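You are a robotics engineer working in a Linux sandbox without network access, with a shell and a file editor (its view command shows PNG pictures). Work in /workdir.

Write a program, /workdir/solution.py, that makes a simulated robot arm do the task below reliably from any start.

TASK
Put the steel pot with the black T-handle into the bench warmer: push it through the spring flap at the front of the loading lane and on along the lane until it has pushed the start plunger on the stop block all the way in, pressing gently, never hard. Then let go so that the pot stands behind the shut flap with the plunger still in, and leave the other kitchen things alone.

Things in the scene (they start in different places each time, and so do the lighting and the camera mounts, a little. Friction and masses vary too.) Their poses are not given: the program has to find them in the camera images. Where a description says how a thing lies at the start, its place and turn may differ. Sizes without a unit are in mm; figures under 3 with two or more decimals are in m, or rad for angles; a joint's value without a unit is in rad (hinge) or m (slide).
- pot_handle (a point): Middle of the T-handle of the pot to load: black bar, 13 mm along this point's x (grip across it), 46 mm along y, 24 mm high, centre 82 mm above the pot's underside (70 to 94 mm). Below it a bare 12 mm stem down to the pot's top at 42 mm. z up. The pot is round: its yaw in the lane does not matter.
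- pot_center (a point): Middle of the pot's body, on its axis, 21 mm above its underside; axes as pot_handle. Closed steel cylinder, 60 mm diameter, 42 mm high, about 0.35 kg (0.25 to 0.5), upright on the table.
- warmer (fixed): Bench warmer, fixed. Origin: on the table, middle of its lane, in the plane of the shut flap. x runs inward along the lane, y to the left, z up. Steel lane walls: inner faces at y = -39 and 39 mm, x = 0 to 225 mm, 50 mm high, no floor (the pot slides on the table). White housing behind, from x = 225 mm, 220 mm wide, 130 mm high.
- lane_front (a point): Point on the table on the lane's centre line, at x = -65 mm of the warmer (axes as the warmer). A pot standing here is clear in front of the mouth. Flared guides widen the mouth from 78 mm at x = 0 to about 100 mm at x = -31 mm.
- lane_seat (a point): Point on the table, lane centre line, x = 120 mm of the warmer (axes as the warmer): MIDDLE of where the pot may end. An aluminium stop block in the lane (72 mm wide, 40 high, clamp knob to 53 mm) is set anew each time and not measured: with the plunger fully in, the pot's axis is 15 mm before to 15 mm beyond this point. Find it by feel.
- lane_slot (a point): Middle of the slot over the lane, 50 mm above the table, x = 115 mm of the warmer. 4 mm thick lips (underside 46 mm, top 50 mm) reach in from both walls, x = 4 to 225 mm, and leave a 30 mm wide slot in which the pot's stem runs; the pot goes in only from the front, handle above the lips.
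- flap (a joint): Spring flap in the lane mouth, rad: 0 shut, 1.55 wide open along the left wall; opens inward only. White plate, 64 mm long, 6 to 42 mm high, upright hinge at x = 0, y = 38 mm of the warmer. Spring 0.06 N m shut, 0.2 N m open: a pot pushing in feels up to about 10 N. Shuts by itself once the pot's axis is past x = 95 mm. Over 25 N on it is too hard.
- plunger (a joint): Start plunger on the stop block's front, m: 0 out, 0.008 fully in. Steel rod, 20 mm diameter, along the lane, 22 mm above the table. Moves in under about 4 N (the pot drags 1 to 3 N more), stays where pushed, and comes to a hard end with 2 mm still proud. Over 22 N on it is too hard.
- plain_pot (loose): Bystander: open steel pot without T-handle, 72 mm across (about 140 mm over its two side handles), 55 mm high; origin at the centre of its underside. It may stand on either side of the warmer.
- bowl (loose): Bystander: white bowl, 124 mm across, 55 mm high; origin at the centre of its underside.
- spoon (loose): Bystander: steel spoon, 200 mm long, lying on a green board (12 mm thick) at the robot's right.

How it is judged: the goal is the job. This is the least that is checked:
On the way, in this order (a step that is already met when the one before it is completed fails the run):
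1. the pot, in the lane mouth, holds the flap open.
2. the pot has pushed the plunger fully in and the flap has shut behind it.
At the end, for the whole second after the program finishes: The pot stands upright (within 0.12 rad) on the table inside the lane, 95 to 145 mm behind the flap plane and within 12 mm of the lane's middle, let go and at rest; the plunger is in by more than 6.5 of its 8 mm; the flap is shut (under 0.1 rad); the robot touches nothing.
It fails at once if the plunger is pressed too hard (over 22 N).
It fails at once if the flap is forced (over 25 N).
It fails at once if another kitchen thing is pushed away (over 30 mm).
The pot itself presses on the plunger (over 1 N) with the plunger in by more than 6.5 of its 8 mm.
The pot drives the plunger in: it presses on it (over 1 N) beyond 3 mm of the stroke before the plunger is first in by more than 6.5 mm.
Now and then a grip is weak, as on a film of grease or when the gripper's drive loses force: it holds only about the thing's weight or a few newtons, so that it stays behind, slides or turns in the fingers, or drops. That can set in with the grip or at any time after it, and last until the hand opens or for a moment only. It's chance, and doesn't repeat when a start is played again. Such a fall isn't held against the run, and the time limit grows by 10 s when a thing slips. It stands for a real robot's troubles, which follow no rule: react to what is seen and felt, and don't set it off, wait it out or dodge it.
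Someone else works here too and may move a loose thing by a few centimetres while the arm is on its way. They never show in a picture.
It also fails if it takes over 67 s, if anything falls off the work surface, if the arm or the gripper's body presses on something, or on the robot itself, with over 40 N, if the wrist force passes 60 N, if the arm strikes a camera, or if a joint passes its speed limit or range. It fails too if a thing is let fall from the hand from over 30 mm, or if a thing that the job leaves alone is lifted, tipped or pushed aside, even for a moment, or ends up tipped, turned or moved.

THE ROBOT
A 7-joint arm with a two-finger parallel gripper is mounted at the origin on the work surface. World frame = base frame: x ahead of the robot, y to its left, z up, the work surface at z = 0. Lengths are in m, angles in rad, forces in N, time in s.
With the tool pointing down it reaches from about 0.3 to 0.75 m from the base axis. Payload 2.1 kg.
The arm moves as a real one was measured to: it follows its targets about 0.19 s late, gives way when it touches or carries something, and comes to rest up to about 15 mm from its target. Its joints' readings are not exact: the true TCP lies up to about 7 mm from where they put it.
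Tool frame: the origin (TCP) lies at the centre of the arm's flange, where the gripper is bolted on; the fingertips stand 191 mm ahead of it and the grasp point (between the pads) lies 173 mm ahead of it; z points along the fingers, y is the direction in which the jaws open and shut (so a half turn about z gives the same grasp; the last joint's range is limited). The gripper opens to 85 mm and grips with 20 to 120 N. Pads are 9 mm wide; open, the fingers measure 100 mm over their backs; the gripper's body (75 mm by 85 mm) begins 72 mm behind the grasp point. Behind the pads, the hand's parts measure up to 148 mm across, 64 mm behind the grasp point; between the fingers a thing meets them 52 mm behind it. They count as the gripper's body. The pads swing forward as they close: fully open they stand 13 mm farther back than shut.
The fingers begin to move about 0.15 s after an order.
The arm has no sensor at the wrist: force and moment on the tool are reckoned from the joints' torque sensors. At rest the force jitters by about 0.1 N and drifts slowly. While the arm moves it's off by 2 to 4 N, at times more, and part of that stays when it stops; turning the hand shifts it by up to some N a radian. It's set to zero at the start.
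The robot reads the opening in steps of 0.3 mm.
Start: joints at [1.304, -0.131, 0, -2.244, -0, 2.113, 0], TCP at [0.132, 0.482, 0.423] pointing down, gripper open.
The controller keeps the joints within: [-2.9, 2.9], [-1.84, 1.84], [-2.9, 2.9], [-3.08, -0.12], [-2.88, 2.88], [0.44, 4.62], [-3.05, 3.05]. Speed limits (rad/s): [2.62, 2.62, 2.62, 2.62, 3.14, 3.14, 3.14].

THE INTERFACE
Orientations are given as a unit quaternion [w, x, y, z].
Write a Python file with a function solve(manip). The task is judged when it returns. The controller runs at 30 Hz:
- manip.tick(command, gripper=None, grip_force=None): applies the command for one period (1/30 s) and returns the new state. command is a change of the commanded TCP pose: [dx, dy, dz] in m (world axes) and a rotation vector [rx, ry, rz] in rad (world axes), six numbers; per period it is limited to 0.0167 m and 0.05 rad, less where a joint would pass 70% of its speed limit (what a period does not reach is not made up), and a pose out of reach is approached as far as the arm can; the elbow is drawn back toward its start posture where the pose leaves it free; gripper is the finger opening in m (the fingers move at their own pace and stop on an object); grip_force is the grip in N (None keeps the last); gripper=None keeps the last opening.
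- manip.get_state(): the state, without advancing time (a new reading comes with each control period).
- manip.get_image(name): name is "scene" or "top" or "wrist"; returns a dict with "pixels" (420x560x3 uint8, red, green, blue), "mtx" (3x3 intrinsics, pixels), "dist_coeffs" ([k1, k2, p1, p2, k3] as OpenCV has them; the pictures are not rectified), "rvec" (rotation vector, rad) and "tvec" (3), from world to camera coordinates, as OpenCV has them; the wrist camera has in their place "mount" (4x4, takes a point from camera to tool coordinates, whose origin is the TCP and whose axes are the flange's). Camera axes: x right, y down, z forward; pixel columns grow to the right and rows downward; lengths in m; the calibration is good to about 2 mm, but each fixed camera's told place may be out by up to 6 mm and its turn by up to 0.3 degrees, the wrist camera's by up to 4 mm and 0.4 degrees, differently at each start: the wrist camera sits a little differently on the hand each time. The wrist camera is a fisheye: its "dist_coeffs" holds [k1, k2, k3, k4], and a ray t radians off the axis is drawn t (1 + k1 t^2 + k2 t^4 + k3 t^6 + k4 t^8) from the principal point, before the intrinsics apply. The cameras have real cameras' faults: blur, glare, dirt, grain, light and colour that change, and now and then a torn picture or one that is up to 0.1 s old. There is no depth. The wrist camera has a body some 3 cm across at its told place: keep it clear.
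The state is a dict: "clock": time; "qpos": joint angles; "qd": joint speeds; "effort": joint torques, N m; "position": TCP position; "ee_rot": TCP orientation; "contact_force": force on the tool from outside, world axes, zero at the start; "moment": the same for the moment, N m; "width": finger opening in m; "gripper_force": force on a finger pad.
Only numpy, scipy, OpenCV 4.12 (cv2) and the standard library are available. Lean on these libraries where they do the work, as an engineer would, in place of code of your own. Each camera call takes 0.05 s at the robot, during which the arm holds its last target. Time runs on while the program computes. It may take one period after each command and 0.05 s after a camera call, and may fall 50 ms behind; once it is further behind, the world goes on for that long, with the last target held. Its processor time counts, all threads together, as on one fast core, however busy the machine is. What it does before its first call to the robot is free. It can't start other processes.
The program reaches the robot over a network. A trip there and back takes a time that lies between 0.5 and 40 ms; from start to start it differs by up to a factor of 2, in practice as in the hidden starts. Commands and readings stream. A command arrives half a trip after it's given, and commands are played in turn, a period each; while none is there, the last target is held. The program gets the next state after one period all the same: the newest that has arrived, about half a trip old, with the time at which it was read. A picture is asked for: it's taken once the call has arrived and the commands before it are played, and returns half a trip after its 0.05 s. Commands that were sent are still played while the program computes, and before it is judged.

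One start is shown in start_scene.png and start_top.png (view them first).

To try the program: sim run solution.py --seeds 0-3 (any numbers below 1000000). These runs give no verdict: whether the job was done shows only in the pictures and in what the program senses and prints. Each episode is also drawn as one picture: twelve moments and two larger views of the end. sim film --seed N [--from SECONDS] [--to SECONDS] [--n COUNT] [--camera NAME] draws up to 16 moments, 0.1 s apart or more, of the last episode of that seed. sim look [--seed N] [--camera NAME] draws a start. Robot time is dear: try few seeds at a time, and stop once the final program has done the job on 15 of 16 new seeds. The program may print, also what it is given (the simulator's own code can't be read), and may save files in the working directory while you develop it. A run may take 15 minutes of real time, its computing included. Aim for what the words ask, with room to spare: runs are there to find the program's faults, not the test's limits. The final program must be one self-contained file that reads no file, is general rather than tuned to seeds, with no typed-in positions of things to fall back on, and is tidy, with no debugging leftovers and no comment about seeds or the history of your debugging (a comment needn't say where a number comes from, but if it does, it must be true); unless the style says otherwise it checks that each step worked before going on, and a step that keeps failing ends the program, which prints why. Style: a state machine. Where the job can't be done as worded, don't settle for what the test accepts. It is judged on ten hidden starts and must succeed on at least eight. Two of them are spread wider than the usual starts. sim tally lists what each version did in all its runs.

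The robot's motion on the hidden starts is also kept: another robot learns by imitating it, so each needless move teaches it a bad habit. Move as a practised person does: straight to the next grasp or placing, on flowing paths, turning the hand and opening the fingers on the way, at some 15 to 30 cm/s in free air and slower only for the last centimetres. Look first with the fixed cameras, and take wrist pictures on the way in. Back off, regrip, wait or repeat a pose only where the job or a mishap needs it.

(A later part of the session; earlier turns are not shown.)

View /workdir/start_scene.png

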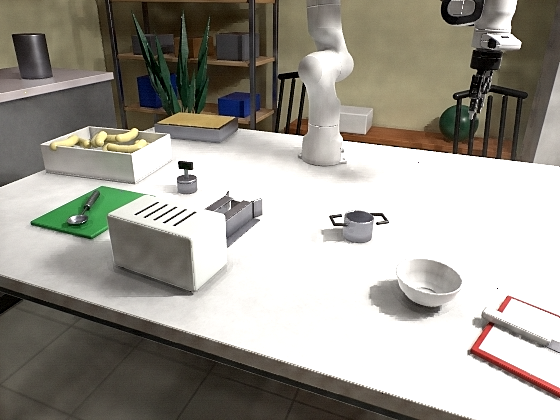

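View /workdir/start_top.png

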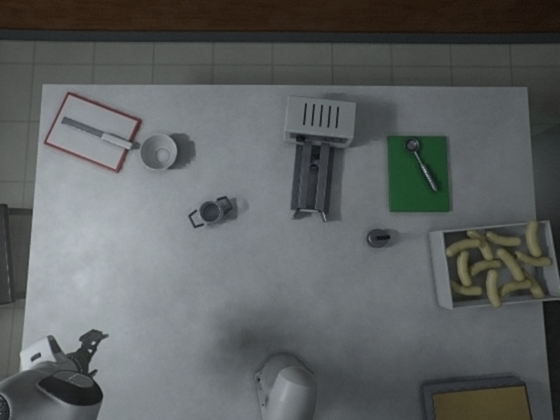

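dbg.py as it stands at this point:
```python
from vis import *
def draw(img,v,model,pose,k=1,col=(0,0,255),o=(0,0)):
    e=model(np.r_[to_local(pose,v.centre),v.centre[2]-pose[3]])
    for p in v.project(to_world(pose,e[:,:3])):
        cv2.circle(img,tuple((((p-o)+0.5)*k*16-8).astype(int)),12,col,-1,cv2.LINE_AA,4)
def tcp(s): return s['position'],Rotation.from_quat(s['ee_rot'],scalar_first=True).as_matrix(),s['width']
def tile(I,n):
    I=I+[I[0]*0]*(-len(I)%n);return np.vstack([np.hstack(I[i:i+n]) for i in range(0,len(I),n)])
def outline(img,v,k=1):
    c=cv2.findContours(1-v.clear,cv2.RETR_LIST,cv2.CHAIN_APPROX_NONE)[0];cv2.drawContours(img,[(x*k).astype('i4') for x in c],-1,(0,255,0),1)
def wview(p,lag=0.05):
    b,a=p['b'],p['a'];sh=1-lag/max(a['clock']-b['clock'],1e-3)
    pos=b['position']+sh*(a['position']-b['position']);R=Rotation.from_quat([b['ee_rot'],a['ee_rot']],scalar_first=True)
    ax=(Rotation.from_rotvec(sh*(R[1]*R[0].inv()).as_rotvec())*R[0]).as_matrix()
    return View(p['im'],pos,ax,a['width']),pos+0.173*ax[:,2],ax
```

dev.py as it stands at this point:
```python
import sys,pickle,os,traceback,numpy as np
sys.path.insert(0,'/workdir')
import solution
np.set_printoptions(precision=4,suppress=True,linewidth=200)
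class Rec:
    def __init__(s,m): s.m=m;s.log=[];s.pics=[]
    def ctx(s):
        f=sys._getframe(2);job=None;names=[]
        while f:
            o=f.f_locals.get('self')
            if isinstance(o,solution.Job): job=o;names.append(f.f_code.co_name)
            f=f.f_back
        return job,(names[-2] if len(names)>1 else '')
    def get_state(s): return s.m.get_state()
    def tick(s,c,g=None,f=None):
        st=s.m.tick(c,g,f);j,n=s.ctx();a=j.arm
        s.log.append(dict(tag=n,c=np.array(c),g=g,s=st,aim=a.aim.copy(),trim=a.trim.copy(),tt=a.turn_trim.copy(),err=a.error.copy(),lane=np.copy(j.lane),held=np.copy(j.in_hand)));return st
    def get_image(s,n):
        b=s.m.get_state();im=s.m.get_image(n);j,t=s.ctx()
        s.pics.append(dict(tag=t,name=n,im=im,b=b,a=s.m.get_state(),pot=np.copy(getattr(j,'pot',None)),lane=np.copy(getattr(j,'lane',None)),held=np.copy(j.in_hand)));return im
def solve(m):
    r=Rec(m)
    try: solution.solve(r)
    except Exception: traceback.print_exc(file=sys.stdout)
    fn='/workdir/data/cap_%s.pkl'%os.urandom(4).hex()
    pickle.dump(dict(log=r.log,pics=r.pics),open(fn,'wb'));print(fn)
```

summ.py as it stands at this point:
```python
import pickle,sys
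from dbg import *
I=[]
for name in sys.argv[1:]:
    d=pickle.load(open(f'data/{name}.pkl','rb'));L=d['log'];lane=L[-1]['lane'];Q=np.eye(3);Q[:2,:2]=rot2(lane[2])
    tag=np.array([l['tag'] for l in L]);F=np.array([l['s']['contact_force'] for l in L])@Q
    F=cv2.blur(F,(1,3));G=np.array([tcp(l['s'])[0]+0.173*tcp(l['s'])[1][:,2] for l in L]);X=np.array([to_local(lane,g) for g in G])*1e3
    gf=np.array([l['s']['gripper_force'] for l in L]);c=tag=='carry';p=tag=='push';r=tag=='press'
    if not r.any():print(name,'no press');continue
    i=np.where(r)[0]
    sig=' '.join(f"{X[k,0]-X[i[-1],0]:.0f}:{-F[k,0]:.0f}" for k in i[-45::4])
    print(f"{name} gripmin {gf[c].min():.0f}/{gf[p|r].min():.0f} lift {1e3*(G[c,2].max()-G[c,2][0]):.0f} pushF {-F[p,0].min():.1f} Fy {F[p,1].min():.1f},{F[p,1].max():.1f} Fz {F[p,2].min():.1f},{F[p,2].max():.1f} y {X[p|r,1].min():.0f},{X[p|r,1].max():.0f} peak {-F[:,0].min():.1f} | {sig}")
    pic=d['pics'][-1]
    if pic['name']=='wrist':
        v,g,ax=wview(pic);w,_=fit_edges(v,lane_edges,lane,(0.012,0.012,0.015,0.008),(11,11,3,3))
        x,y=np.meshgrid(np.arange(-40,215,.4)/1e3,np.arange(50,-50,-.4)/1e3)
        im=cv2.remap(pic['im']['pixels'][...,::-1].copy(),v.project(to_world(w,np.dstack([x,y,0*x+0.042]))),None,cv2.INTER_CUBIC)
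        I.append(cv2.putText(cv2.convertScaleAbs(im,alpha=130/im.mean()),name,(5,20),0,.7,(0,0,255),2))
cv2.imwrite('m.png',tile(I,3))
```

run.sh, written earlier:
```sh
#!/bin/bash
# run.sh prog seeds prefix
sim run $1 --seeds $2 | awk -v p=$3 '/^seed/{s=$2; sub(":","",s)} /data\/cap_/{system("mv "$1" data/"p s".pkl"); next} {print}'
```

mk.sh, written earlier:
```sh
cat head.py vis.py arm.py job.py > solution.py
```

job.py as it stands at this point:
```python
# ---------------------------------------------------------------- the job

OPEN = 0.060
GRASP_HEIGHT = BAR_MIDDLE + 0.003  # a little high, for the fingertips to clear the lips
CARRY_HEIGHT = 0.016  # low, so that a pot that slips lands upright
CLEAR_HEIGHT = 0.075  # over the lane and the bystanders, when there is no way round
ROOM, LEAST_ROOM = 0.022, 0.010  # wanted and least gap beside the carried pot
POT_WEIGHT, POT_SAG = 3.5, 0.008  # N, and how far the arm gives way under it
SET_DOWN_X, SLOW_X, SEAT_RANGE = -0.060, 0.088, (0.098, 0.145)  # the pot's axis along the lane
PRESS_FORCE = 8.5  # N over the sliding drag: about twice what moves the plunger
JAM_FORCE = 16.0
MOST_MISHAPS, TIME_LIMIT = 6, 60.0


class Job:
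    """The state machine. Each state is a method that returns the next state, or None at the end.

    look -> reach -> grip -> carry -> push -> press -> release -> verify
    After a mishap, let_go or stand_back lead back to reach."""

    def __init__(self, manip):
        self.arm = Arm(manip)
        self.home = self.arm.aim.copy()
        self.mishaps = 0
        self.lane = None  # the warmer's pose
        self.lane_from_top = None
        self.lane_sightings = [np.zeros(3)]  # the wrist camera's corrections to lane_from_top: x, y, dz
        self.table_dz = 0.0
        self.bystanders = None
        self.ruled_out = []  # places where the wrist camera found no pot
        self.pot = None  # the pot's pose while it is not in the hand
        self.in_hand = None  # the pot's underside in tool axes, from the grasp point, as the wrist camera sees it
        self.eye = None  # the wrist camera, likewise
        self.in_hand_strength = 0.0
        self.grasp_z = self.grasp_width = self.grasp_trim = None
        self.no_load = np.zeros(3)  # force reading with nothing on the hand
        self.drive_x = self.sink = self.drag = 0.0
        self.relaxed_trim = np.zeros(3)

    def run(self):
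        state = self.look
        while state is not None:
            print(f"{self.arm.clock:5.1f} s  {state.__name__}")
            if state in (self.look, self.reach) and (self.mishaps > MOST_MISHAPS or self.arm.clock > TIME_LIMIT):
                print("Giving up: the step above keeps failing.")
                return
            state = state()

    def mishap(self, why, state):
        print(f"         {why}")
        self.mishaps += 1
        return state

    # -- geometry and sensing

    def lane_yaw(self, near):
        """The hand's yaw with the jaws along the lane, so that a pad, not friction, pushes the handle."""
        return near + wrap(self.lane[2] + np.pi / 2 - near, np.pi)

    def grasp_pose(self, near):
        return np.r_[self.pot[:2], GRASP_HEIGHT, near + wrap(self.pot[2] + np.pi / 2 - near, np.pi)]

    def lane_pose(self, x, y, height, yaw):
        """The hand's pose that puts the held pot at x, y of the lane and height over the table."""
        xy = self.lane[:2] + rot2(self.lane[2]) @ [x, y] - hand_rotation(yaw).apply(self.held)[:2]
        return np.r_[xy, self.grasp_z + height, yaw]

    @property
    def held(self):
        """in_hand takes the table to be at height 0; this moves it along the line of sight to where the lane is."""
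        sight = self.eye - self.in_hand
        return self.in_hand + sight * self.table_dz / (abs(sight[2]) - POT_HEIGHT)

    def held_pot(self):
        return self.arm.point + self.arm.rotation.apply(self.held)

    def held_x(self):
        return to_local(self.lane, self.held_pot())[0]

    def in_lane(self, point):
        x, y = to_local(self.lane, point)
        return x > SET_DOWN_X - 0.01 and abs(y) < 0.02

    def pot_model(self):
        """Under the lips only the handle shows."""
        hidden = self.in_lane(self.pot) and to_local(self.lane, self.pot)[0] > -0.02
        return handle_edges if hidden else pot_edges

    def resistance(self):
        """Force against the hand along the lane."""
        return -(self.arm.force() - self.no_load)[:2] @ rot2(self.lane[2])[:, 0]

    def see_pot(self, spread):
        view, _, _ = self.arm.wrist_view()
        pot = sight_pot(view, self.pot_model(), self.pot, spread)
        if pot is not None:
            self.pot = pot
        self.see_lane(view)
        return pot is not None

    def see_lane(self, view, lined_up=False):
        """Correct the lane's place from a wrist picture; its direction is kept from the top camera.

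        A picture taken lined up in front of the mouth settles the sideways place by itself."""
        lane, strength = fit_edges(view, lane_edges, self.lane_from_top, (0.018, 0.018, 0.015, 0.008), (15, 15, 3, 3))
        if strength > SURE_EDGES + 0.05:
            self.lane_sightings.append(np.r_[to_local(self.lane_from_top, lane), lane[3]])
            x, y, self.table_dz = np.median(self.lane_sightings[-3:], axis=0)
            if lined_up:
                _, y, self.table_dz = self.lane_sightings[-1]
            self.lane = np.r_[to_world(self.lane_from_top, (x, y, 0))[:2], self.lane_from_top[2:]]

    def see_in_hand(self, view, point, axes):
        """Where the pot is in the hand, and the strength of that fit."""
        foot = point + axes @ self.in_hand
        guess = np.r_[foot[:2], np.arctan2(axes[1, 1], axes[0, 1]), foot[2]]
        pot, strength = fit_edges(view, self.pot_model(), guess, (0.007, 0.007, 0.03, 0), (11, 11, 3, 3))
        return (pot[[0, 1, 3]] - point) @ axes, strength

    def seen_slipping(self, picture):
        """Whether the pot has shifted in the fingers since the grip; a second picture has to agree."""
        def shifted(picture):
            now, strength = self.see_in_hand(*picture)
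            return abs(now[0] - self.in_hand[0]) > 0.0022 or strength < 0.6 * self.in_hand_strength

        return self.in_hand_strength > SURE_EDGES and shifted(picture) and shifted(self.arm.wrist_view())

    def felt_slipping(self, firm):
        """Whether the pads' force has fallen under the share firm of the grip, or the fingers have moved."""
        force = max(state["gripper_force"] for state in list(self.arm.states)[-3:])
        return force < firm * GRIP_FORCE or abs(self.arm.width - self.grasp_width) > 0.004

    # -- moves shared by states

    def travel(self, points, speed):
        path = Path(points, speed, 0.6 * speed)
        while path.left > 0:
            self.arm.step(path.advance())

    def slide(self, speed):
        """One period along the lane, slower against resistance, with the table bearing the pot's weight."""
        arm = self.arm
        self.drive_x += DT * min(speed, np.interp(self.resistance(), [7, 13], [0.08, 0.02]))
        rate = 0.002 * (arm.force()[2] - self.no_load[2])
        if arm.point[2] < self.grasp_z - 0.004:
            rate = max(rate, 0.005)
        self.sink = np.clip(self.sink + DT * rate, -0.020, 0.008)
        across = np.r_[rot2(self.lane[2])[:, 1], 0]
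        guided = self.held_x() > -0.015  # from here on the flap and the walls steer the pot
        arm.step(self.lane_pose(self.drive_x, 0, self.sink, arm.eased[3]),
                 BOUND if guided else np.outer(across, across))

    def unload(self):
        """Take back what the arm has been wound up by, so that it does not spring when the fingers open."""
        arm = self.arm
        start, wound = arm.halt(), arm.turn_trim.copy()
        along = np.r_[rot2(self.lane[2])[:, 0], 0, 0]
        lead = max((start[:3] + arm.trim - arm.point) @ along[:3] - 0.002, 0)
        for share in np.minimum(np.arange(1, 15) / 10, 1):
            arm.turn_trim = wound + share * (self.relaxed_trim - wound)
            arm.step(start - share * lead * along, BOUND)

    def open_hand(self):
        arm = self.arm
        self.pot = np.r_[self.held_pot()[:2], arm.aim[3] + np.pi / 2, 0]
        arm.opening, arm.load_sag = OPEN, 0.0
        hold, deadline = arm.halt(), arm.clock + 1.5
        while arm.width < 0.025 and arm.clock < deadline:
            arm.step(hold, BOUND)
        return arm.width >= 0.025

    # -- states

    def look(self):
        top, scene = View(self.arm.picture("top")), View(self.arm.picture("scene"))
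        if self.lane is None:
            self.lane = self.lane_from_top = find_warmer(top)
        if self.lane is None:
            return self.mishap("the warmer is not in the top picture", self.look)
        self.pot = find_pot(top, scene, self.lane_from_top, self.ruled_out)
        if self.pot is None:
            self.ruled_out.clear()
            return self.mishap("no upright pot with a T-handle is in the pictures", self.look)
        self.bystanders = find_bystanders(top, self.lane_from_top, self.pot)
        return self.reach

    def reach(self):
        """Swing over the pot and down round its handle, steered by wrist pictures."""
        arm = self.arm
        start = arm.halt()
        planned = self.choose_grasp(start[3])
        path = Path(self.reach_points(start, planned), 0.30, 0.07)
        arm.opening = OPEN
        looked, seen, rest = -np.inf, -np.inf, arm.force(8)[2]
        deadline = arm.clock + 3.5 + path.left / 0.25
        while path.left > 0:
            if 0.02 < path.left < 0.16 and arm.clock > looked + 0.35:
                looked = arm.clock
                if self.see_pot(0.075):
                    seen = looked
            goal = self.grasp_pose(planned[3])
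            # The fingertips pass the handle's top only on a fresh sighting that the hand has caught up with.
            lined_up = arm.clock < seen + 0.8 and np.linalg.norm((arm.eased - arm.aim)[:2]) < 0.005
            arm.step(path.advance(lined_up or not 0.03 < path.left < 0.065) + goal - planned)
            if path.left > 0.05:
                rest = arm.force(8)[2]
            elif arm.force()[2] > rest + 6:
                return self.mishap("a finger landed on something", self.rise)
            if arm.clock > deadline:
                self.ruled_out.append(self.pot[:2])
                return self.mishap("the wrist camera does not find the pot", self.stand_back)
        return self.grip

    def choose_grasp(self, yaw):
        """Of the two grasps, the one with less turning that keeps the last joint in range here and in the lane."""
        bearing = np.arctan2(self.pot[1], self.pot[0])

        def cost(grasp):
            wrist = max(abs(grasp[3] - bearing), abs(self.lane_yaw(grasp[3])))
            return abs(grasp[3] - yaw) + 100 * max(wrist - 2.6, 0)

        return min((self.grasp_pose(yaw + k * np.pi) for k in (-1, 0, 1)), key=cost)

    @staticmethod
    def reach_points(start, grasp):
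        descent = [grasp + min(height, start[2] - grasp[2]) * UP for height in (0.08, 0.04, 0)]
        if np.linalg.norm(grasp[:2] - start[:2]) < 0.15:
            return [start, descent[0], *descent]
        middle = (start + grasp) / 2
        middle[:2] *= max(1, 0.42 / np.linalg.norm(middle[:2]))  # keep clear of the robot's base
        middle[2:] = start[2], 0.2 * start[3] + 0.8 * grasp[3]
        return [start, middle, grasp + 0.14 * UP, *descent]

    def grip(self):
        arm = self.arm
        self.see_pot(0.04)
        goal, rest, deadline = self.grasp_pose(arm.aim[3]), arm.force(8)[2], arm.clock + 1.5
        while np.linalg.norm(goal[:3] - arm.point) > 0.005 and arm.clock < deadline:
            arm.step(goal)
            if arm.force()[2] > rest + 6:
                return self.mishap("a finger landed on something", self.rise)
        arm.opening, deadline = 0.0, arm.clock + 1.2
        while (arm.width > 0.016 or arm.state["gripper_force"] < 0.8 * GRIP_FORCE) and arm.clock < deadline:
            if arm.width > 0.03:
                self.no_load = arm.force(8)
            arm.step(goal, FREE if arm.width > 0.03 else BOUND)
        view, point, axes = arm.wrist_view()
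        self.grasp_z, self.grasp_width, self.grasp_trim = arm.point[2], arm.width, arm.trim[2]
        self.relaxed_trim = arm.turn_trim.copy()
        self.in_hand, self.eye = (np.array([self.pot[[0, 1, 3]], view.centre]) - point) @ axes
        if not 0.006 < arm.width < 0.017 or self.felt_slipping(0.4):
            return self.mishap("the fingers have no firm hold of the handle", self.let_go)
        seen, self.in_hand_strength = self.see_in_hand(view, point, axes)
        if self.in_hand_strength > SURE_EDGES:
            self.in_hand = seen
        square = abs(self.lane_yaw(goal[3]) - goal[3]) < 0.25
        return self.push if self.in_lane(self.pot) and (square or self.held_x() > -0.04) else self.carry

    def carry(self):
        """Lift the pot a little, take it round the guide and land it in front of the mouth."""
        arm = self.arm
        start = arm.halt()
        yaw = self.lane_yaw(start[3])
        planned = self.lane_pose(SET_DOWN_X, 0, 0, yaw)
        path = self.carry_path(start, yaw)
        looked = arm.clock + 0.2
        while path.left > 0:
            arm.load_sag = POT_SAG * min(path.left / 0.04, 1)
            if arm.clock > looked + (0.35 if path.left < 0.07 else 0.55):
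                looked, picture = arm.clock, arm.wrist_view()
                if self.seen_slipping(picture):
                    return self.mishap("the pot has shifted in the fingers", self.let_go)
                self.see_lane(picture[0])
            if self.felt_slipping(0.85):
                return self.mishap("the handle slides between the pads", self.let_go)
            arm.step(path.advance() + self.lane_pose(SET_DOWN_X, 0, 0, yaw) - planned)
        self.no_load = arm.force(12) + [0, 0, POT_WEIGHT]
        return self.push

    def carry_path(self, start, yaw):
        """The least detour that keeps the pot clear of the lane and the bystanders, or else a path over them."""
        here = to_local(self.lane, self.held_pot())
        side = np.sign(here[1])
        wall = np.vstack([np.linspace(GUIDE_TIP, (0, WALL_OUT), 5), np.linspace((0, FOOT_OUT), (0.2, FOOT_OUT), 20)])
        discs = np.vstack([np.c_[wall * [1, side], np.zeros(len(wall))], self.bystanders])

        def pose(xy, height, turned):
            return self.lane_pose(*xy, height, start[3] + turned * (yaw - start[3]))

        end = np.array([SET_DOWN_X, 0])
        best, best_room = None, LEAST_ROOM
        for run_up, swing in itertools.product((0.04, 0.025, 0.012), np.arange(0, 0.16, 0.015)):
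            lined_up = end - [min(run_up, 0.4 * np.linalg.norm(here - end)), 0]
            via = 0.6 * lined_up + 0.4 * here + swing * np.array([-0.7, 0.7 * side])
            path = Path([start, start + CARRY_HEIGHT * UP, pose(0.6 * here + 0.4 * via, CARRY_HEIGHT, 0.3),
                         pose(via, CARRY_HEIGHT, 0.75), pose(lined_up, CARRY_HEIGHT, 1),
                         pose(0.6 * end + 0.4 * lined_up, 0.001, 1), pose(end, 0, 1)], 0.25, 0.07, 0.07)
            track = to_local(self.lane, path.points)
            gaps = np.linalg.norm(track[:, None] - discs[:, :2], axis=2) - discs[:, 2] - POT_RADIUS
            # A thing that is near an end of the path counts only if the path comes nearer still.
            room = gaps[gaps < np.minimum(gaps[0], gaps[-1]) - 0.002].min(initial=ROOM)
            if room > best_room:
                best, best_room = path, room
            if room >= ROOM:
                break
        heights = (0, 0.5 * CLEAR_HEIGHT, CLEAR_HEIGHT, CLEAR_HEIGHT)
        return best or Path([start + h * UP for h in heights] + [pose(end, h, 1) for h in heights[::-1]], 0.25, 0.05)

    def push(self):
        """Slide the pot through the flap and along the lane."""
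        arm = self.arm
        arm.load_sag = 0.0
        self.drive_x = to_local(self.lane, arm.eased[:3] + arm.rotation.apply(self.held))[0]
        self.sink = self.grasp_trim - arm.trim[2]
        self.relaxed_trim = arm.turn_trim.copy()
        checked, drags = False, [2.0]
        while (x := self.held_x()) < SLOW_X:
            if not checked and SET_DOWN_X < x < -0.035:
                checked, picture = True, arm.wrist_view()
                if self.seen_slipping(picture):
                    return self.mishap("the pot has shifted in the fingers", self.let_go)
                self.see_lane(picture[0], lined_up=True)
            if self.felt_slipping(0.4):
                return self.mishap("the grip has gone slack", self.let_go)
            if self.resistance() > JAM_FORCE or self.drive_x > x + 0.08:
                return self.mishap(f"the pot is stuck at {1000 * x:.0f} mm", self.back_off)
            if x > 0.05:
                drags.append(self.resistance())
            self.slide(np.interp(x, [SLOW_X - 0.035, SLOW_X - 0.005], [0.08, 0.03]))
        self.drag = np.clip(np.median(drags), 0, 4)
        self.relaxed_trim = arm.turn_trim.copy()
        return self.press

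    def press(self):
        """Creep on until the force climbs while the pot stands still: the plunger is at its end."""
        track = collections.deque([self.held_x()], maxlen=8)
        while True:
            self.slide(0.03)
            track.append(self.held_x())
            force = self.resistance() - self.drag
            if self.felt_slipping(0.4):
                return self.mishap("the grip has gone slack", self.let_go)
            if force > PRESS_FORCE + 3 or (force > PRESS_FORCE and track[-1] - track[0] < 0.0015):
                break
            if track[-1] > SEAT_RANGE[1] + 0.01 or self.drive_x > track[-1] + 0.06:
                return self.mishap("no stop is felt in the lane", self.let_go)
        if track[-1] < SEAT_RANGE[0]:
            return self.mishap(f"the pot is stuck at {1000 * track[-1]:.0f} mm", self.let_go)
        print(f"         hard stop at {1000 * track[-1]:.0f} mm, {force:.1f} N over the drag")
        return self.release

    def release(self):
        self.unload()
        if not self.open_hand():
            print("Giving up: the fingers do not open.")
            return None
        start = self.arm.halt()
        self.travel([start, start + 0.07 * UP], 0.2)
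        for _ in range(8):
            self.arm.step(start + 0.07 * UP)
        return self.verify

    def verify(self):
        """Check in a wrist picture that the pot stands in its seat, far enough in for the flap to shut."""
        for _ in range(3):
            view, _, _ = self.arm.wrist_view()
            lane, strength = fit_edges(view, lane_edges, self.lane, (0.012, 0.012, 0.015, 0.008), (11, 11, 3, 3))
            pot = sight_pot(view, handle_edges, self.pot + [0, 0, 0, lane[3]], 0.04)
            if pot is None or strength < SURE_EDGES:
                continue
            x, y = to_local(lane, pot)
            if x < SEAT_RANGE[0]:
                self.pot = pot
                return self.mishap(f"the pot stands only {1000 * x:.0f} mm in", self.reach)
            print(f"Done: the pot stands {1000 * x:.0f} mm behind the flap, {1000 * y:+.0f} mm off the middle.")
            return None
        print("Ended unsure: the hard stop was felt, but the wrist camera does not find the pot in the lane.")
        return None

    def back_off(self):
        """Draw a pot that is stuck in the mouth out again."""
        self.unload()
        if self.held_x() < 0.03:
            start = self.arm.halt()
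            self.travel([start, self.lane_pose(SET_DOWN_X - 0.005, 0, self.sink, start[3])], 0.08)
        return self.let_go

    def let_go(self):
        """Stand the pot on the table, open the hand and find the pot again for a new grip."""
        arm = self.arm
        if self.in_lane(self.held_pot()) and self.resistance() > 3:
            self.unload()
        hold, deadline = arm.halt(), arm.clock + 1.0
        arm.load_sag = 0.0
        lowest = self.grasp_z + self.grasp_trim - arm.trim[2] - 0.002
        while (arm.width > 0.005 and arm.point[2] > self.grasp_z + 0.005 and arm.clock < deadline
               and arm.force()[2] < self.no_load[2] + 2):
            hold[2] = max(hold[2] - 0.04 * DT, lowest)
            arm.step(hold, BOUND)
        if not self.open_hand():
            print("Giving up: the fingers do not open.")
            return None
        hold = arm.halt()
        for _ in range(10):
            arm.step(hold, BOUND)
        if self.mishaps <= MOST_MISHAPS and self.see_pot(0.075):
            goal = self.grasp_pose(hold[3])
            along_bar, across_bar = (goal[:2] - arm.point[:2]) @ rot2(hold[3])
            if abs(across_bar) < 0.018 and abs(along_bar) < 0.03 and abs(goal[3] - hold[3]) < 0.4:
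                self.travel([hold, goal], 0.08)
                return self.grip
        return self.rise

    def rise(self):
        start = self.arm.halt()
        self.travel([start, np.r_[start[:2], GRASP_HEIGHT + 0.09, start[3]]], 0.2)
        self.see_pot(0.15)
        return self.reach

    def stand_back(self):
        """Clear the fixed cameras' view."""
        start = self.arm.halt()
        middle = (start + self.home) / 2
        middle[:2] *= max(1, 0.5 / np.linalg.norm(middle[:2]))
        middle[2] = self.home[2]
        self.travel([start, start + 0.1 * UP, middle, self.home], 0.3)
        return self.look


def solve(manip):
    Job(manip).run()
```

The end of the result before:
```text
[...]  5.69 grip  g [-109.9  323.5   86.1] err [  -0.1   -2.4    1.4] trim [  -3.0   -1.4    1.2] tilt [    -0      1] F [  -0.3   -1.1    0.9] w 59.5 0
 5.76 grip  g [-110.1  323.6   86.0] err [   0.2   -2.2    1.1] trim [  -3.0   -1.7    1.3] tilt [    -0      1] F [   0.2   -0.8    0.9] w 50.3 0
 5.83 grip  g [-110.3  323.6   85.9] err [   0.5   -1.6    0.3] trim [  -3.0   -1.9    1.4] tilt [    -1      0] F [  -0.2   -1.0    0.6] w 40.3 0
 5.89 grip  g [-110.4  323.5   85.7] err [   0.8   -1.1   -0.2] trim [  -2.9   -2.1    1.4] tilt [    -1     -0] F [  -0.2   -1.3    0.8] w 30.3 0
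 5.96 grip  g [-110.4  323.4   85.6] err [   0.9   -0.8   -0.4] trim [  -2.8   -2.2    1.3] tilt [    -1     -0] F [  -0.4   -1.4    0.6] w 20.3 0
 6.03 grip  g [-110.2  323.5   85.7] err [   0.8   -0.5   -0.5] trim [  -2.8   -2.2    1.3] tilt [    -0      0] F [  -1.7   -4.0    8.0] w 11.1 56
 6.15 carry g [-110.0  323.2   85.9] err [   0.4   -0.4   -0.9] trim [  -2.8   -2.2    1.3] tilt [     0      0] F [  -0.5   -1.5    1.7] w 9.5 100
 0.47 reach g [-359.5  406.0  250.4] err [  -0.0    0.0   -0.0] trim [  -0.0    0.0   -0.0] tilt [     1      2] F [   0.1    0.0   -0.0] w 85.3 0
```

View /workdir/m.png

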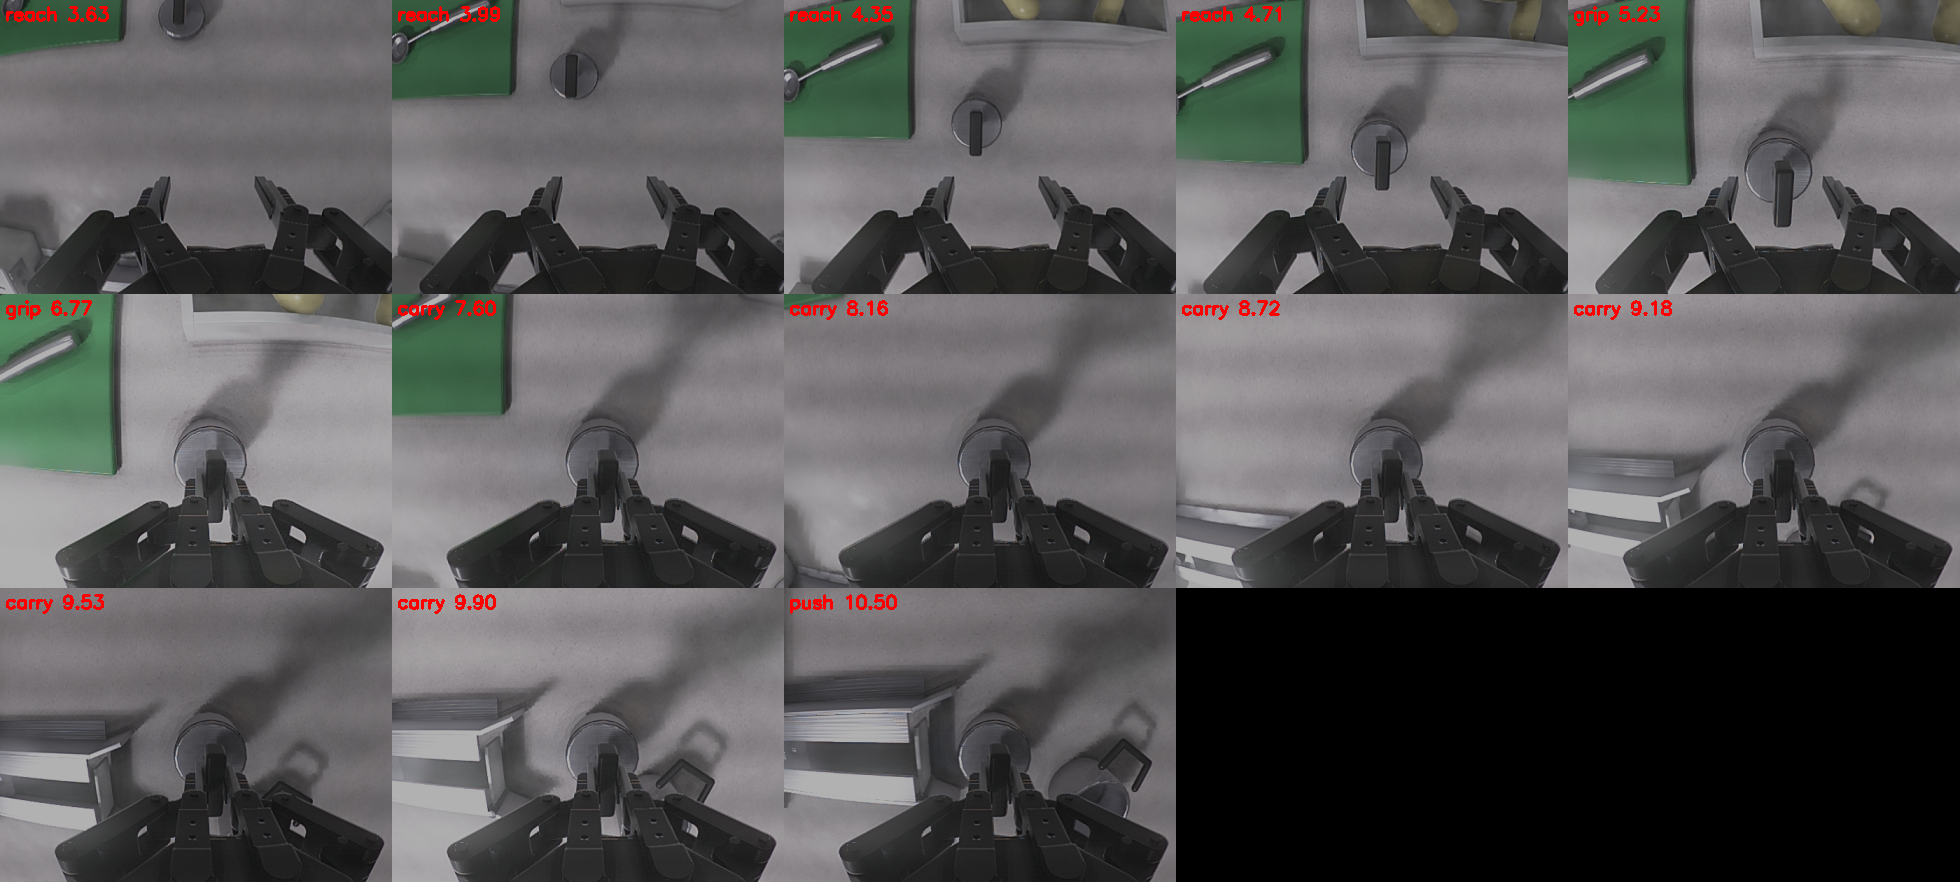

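```bash
cd /workdir; python3 - <<'E'
def R(a,b):
    global s
    assert a in s,a
    s=s.replace(a,b)
s=open('job.py').read()
R("self.lane_sightings = [np.zeros(3)]","self.lane_sightings = []")
a=s.index("        lane, strength = fit_edges(view, lane_edges, self.lane_from_top");b=s.index("    def see_in_hand")
s=s[:a]+'''        lane, strength = fit_edges(view, lane_edges, self.lane_from_top, (0.024, 0.021, 0.015, 0.008), (19, 17, 3, 3))
        if strength < (SURE_EDGES if lined_up else SURE_EDGES + 0.05):
            return
        self.lane_sightings.append(np.r_[to_local(self.lane_from_top, lane), lane[3]])
        if lined_up:
            x, (_, y, self.table_dz) = np.median(self.lane_sightings[-3:], axis=0)[0], self.lane_sightings[-1]
        else:
            x, y, self.table_dz = np.median([np.zeros(3), *self.lane_sightings][-3:], axis=0)
        self.lane = np.r_[to_world(self.lane_from_top, (x, y, 0))[:2], self.lane_from_top[2:]]

'''+s[b:]
R("SET_DOWN_X, SLOW_X, SEAT_RANGE = -0.060, 0.088, (0.098, 0.145)","SET_DOWN_X, SLOW_X, SEATED_X, TOO_FAR_X = -0.060, 0.088, 0.098, 0.165")
R("track[-1] > SEAT_RANGE[1] + 0.01","track[-1] > TOO_FAR_X")
R('''        if track[-1] < SEAT_RANGE[0]:
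            return self.mishap(f"the pot is stuck at {1000 * track[-1]:.0f} mm", self.let_go)
''','')
R("x < SEAT_RANGE[0]","x < SEATED_X")
open('job.py','w').write(s)
E
sh mk.sh
cat > v16.py <<'E'
import pickle,glob,time
from dbg import *
n=0
for fn in sorted(glob.glob('data/r*.pkl')):
  d=pickle.load(open(fn,'rb'));w=find_warmer(View(d['pics'][0]['im']));o=[]
  for p in d['pics']:
    if p['name']!='wrist' or p['tag'] in('verify','release'):continue
    v,g,ax=wview(p);t=time.time();q,sc=fit_edges(v,lane_edges,w,(0.024,0.021,0.015,0.008),(19,17,3,3));t=time.time()-t
    if sc>(0.35 if p['tag']=='push' else 0.4):o.append('%s%.0f,%.0f'%('*'*(p['tag']=='push'),*(to_local(w,q)*1e3)))
  print(fn[5:-4],round(t,3),' '.join(o))
E
python3 v16.py
cat > fault_tpl.py <<'E'
import sys
sys.path.insert(0,'/workdir')
import dev,solution,numpy as np
MODE='@'
class F(dev.Rec):
    on=False;done=False;t0=None
    def tick(s,c,g=None,f=None):
        j,n=s.ctx()
        if not s.done:
            if not s.on:
                s.on={'mouth':lambda:n=='push' and j.held_x()>-0.012,'press':lambda:n=='press' and j.resistance()>4,
                      'drop':lambda:n=='carry' and j.arm.point[2]>j.grasp_z+0.013,'off':lambda:n=='push' and j.held_x()>-0.058,
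                      'wrong':lambda:n=='reach','land':lambda:False}[MODE]()
                s.t0=j.arm.clock
            if s.on:
                if MODE in('mouth','press'):
                    if g==0.0:g=0.02
                    else:s.done=True
                if MODE=='drop':
                    g=0.04;s.done=j.arm.clock>s.t0+0.5
                if MODE=='off':
                    j.lane=j.lane+[0,0.017,0,0];s.done=True
        return super().tick(c,g,f)
    def ctx(s):
        f=sys._getframe(1);job=None;names=[]
        while f:
            o=f.f_locals.get('self')
            if isinstance(o,solution.Job): job=o;names.append(f.f_code.co_name)
            f=f.f_back
        return job,(names[-2] if len(names)>1 else '')
if MODE=='wrong':
    real=solution.find_pot
    def fp(top,scene,w,ro):
        p=real(top,scene,w,ro)
        if not ro:
            b=solution.find_bystanders(top,w,p);p=np.r_[solution.to_world(w,np.r_[b[0,:2],0])[:2],0.3,0]
        return p
    solution.find_pot=fp
if MODE=='land':
    real=solution.Job.see_pot
    def sp(self,spread):
        ok=real(self,spread)
        if ok and not self.mishaps:self.pot=self.pot+np.r_[solution.rot2(self.pot[2])[:,0]*0.033,0,0]
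        return ok
    solution.Job.see_pot=sp
dev.Rec=F
solve=dev.solve
E
for m in mouth:4 press:5 drop:7 off:4 wrong:7 land:1; do sed "s/@/${m%:*}/" fault_tpl.py > fault.py; echo "== $m"; ./run.sh fault.py ${m#*:} f${m%:*} | grep -v "drawn\| run$\|printed"; done; python3 summ.py fmouth4 fpress5 fdrop7 foff4 fwrong7 fland1
```

View /workdir/m.png

```text
r0 0.005 2,-5 4,-4 6,-2 5,-1 5,-2 -4,-4 3,-4 *3,-4
r1 0.005 6,-16 5,-8 6,-8 6,-8 6,-7 8,-8 10,-9 11,-10 4,-10 10,-10 *11,-9
r118 0.006 1,-1 -3,5 -7,6 5,-2 7,-1 *6,0
r124 0.005 -3,3 *-5,2
r136 0.005 -2,-5 *-3,-4
r137 0.005 -0,-11 6,-8 6,-6 *7,-5
r152 0.005 16,-5 18,-3 17,-1 18,-3 18,-3 18,-3 17,-4 17,-4 17,-4 *18,-3
r2 0.005 4,-1 5,-2 5,-5 22,-3 4,-3 3,-3 3,-4 3,-4 2,-3 -6,-5 -0,-5 -1,-5 *-3,-4
r3 0.005 3,-2 4,-0 3,-1 3,-1 2,-2 2,-2 2,-3 2,-3 3,1 4,3 4,3 *3,3 *4,4 *4,4 *5,5 *5,6 *6,6 *4,6 *4,6 *5,6 *5,6
r4 0.005 8,2 9,0 10,0 *11,1
r5 0.006 3,-2 2,-3 3,-2 *5,0
r6 0.006 6,4 *5,4
r7 0.005 7,5 *7,5
r8 0.005 6,4 *5,4
r9 0.005 -4,-7 -12,-6 -0,-5 0,-5 0,-5 *0,-4
== mouth:4
seed 4: ran (20.15 s, 0.38 s of it while the program computed)
  peaks (forces smoothed over 0.04 s; joint_speed as a share of its limit): {'wrist_N': 11.79, 'joint_speed': 0.28}
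      0.0 s  look
      0.1 s  reach
      3.7 s  grip
      4.5 s  carry
      7.3 s  push
             the grip has gone slack
      8.7 s  let_go
      9.8 s  rise
     10.7 s  reach
     12.5 s  grip
     13.4 s  push
     15.2 s  press
             hard stop at 124 mm, 8.9 N over the drag
     16.9 s  release
     18.7 s  verify
    Done: the pot stands 122 mm behind the flap, -2 mm off the middle.
== press:5
seed 5: ran (17.79 s, 0.35 s of it while the program computed)
  peaks (forces smoothed over 0.04 s; joint_speed as a share of its limit): {'wrist_N': 13.48, 'joint_speed': 0.21}
      0.0 s  look
      0.1 s  reach
      4.4 s  grip
      5.2 s  carry
      7.5 s  push
      9.8 s  press
             the grip has gone slack
     10.6 s  let_go
     11.9 s  grip
     13.1 s  push
     13.1 s  press
             hard stop at 108 mm, 8.8 N over the drag
     14.6 s  release
     16.4 s  verify
    Done: the pot stands 107 mm behind the flap, +0 mm off the middle.
== drop:7
seed 7: ran (19.1 s, 0.36 s of it while the program computed)
  peaks (forces smoothed over 0.04 s; joint_speed as a share of its limit): {'wrist_N': 11.38, 'joint_speed': 0.4}
      0.0 s  look
      0.1 s  reach
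      3.5 s  grip
      4.3 s  carry
             the handle slides between the pads
      5.4 s  let_go
      6.9 s  rise
      7.9 s  reach
      9.3 s  grip
     10.1 s  carry
     12.2 s  push
     14.5 s  press
             hard stop at 114 mm, 8.8 N over the drag
     15.9 s  release
     17.7 s  verify
    Done: the pot stands 112 mm behind the flap, -1 mm off the middle.
== off:4
seed 4: ran (15.1 s, 0.38 s of it while the program computed)
  peaks (forces smoothed over 0.04 s; joint_speed as a share of its limit): {'wrist_N': 16.94, 'joint_speed': 0.24}
      0.0 s  look
      0.1 s  reach
      3.7 s  grip
      4.5 s  carry
      7.3 s  push
     10.0 s  press
             hard stop at 127 mm, 8.8 N over the drag
     11.9 s  release
     13.7 s  verify
    Done: the pot stands 129 mm behind the flap, +8 mm off the middle.
== wrong:7
seed 7: ran (24.92 s, 0.6 s of it while the program computed)
  peaks (forces smoothed over 0.04 s; joint_speed as a share of its limit): {'wrist_N': 12.09, 'joint_speed': 0.38}
      0.0 s  look
      0.1 s  reach
             the wrist camera does not find the pot
      7.4 s  stand_back
     11.0 s  look
     11.1 s  reach
     14.4 s  grip
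     15.2 s  carry
     17.9 s  push
     20.2 s  press
             hard stop at 115 mm, 8.7 N over the drag
     21.7 s  release
     23.5 s  verify
    Done: the pot stands 113 mm behind the flap, -0 mm off the middle.
== land:1
seed 1: ran (16.82 s, 0.37 s of it while the program computed)
  peaks (forces smoothed over 0.04 s; joint_speed as a share of its limit): {'wrist_N': 15.16, 'joint_speed': 0.42}
      0.0 s  look
      0.1 s  reach
             a finger landed on something
      3.7 s  rise
      4.7 s  reach
      6.3 s  grip
      7.1 s  carry
      9.8 s  push
     12.1 s  press
             hard stop at 115 mm, 8.6 N over the drag
     13.6 s  release
     15.4 s  verify
    Done: the pot stands 114 mm behind the flap, -2 mm off the middle.
fmouth4 gripmin 99/2 lift 18 pushF 5.8 Fy -2.8,2.9 Fz -5.4,3.2 y -19,5 peak 11.6 | -25:1 -20:1 -16:1 -12:1 -10:3 -9:5 -8:7 -6:6 -3:5 -1:7 -0:9 0:11
fpress5 gripmin 99/1 lift 18 pushF 7.0 Fy -4.3,0.0 Fz -3.4,4.7 y -13,2 peak 12.5 | -4:-0 -4:-0 -4:-1 -4:-0 -4:-0 -3:2 -2:4 -2:5 -2:7 -1:8 -0:10 0:12
fdrop7 gripmin 0/99 lift 18 pushF 6.4 Fy -3.8,1.4 Fz -2.8,4.3 y -9,-1 peak 11.6 | -27:1 -20:1 -14:1 -10:2 -10:4 -9:5 -7:6 -5:7 -1:8 -1:9 -0:11
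foff4 gripmin 99/99 lift 18 pushF 13.1 Fy -7.5,1.7 Fz -5.4,6.8 y -16,-2 peak 13.1 | -25:1 -20:1 -16:1 -12:1 -10:3 -9:4 -9:6 -7:6 -4:6 -1:7 -0:8 0:9
fwrong7 gripmin 99/99 lift 17 pushF 6.2 Fy -2.9,0.6 Fz -2.8,2.9 y -8,2 peak 11.6 | -27:0 -20:1 -15:1 -11:2 -10:4 -9:5 -8:7 -5:7 -2:8 -1:9 -0:10 0:11
fland1 gripmin 98/98 lift 18 pushF 3.7 Fy -1.9,2.3 Fz -3.8,3.3 y -6,6 peak 10.2 | -25:-1 -18:-1 -13:0 -11:2 -10:3 -9:4 -7:4 -4:4 -1:6 -1:7 -0:8 0:10
```

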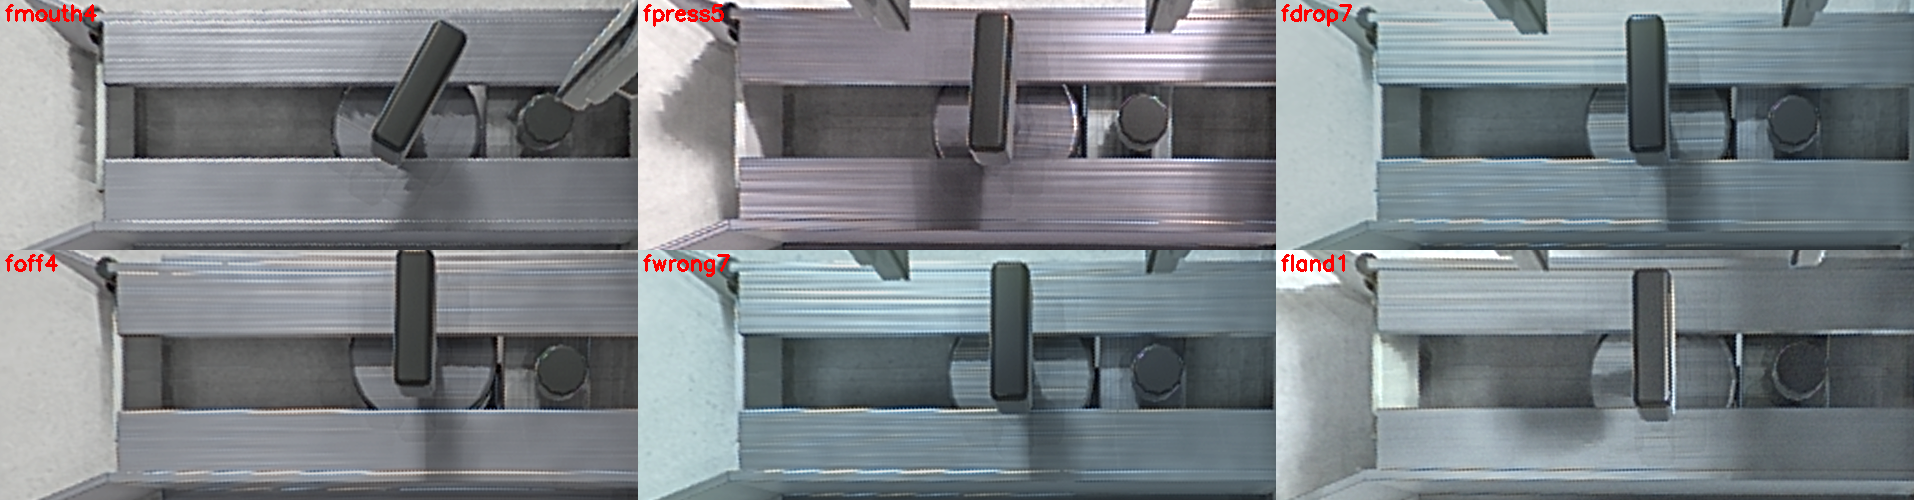

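```bash
cd /workdir; python3 - <<'E'
def R(a,b):
    global s
    assert a in s,a
    s=s.replace(a,b)
s=open('job.py').read()
R('''        arm.step(self.lane_pose(self.drive_x, 0, self.sink, arm.eased[3]),
                 BOUND if guided else np.outer(across, across))''','''        yaw = np.clip(self.lane_yaw(arm.eased[3]), arm.eased[3] - 0.06, arm.eased[3] + 0.06)
        arm.step(self.lane_pose(self.drive_x, 0, self.sink, yaw), BOUND if guided else np.outer(across, across))''')
R("0.02 < path.left < 0.16","0.02 < path.left < 0.14")
R("return x > SET_DOWN_X - 0.01 and abs(y) < 0.02","return x > SET_DOWN_X - 0.01 and abs(y) < 0.025")
open('job.py','w').write(s)
s=open('fault_tpl.py').read()
R("'land':lambda:False","'land':lambda:False,'jam':lambda:n=='push'")
R("                if MODE=='off':","                if MODE=='jam':\n                    j.sink=0.016 if n=='push' else j.sink;j.no_load[2]=min(j.no_load[2],-8);j.arm.load_sag=0.012*(n=='push');s.done=n!='push'\n                if MODE=='off':")
open('fault_tpl.py','w').write(s)
E
sh mk.sh; for m in jam:7 mouth:5; do sed "s/@/${m%:*}/" fault_tpl.py > fault.py; echo "== $m"; ./run.sh fault.py ${m#*:} f${m%:*} | grep -v "drawn\| run$\|printed"; done; python3 summ.py fjam7 fmouth5
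cat > sp.py <<'E'
import pickle,sys
from dbg import *
I=[]
for n in sys.argv[1:]:
    L=pickle.load(open(f'data/{n}.pkl','rb'))['log'];t=np.array([l['s']['clock'] for l in L]);G=np.array([tcp(l['s'])[0]+0.173*tcp(l['s'])[1][:,2] for l in L])
    v=np.linalg.norm(G[2:]-G[:-2],axis=1)/(t[2:]-t[:-2]);im=np.full((300,1600,3),255,'u1')
    for y in(.1,.2,.3):cv2.line(im,(0,int(290-y*800)),(1600,int(290-y*800)),(200,200,200))
    cv2.polylines(im,[np.c_[t[1:-1]*90,290-v*800].astype('i4')],False,(0,0,255));cv2.polylines(im,[np.c_[t*90,290-G[:,2]*800].astype('i4')],False,(255,0,0));I.append(im)
cv2.imwrite('m2.png',np.vstack(I))
E
python3 sp.py r6 r136 fjam7
```

View /workdir/m2.png

```text
== jam:7
seed 7: ran (19.28 s, 0.31 s of it while the program computed)
  peaks (forces smoothed over 0.04 s; joint_speed as a share of its limit): {'wrist_N': 18.18, 'joint_speed': 0.4}
      0.0 s  look
      0.1 s  reach
      3.5 s  grip
      4.3 s  carry
      7.0 s  push
             the pot is stuck at -21 mm
      8.5 s  back_off
     10.2 s  let_go
     11.3 s  grip
     12.4 s  push
     14.7 s  press
             hard stop at 115 mm, 8.9 N over the drag
     16.1 s  release
     17.9 s  verify
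    Done: the pot stands 113 mm behind the flap, -4 mm off the middle.
== mouth:5
seed 5: ran (30.21 s, 0.61 s of it while the program computed)
  peaks (forces smoothed over 0.04 s; joint_speed as a share of its limit): {'wrist_N': 11.95, 'joint_speed': 0.34}
      0.0 s  look
      0.1 s  reach
      4.4 s  grip
      5.2 s  carry
      7.5 s  push
             the grip has gone slack
      8.9 s  let_go
     10.0 s  rise
     10.9 s  reach
             the wrist camera does not find the pot
     15.1 s  stand_back
     17.9 s  look
     18.0 s  reach
     21.6 s  grip
     22.4 s  carry
     23.3 s  push
     25.7 s  press
             hard stop at 109 mm, 8.7 N over the drag
     26.9 s  release
     28.7 s  verify
    Done: the pot stands 107 mm behind the flap, -5 mm off the middle.
fjam7 gripmin 99/99 lift 17 pushF 17.5 Fy -3.0,1.2 Fz -3.1,3.7 y -7,4 peak 17.7 | -27:0 -20:0 -14:0 -11:3 -10:4 -9:5 -7:6 -4:6 -1:8 -1:9 -0:10
fmouth5 gripmin 99/2 lift 18 pushF 6.3 Fy -4.3,0.0 Fz -3.7,4.5 y -10,4 peak 11.0 | -20:1 -13:1 -10:3 -9:4 -8:5 -6:4 -2:5 -1:7 -0:9 0:11
```

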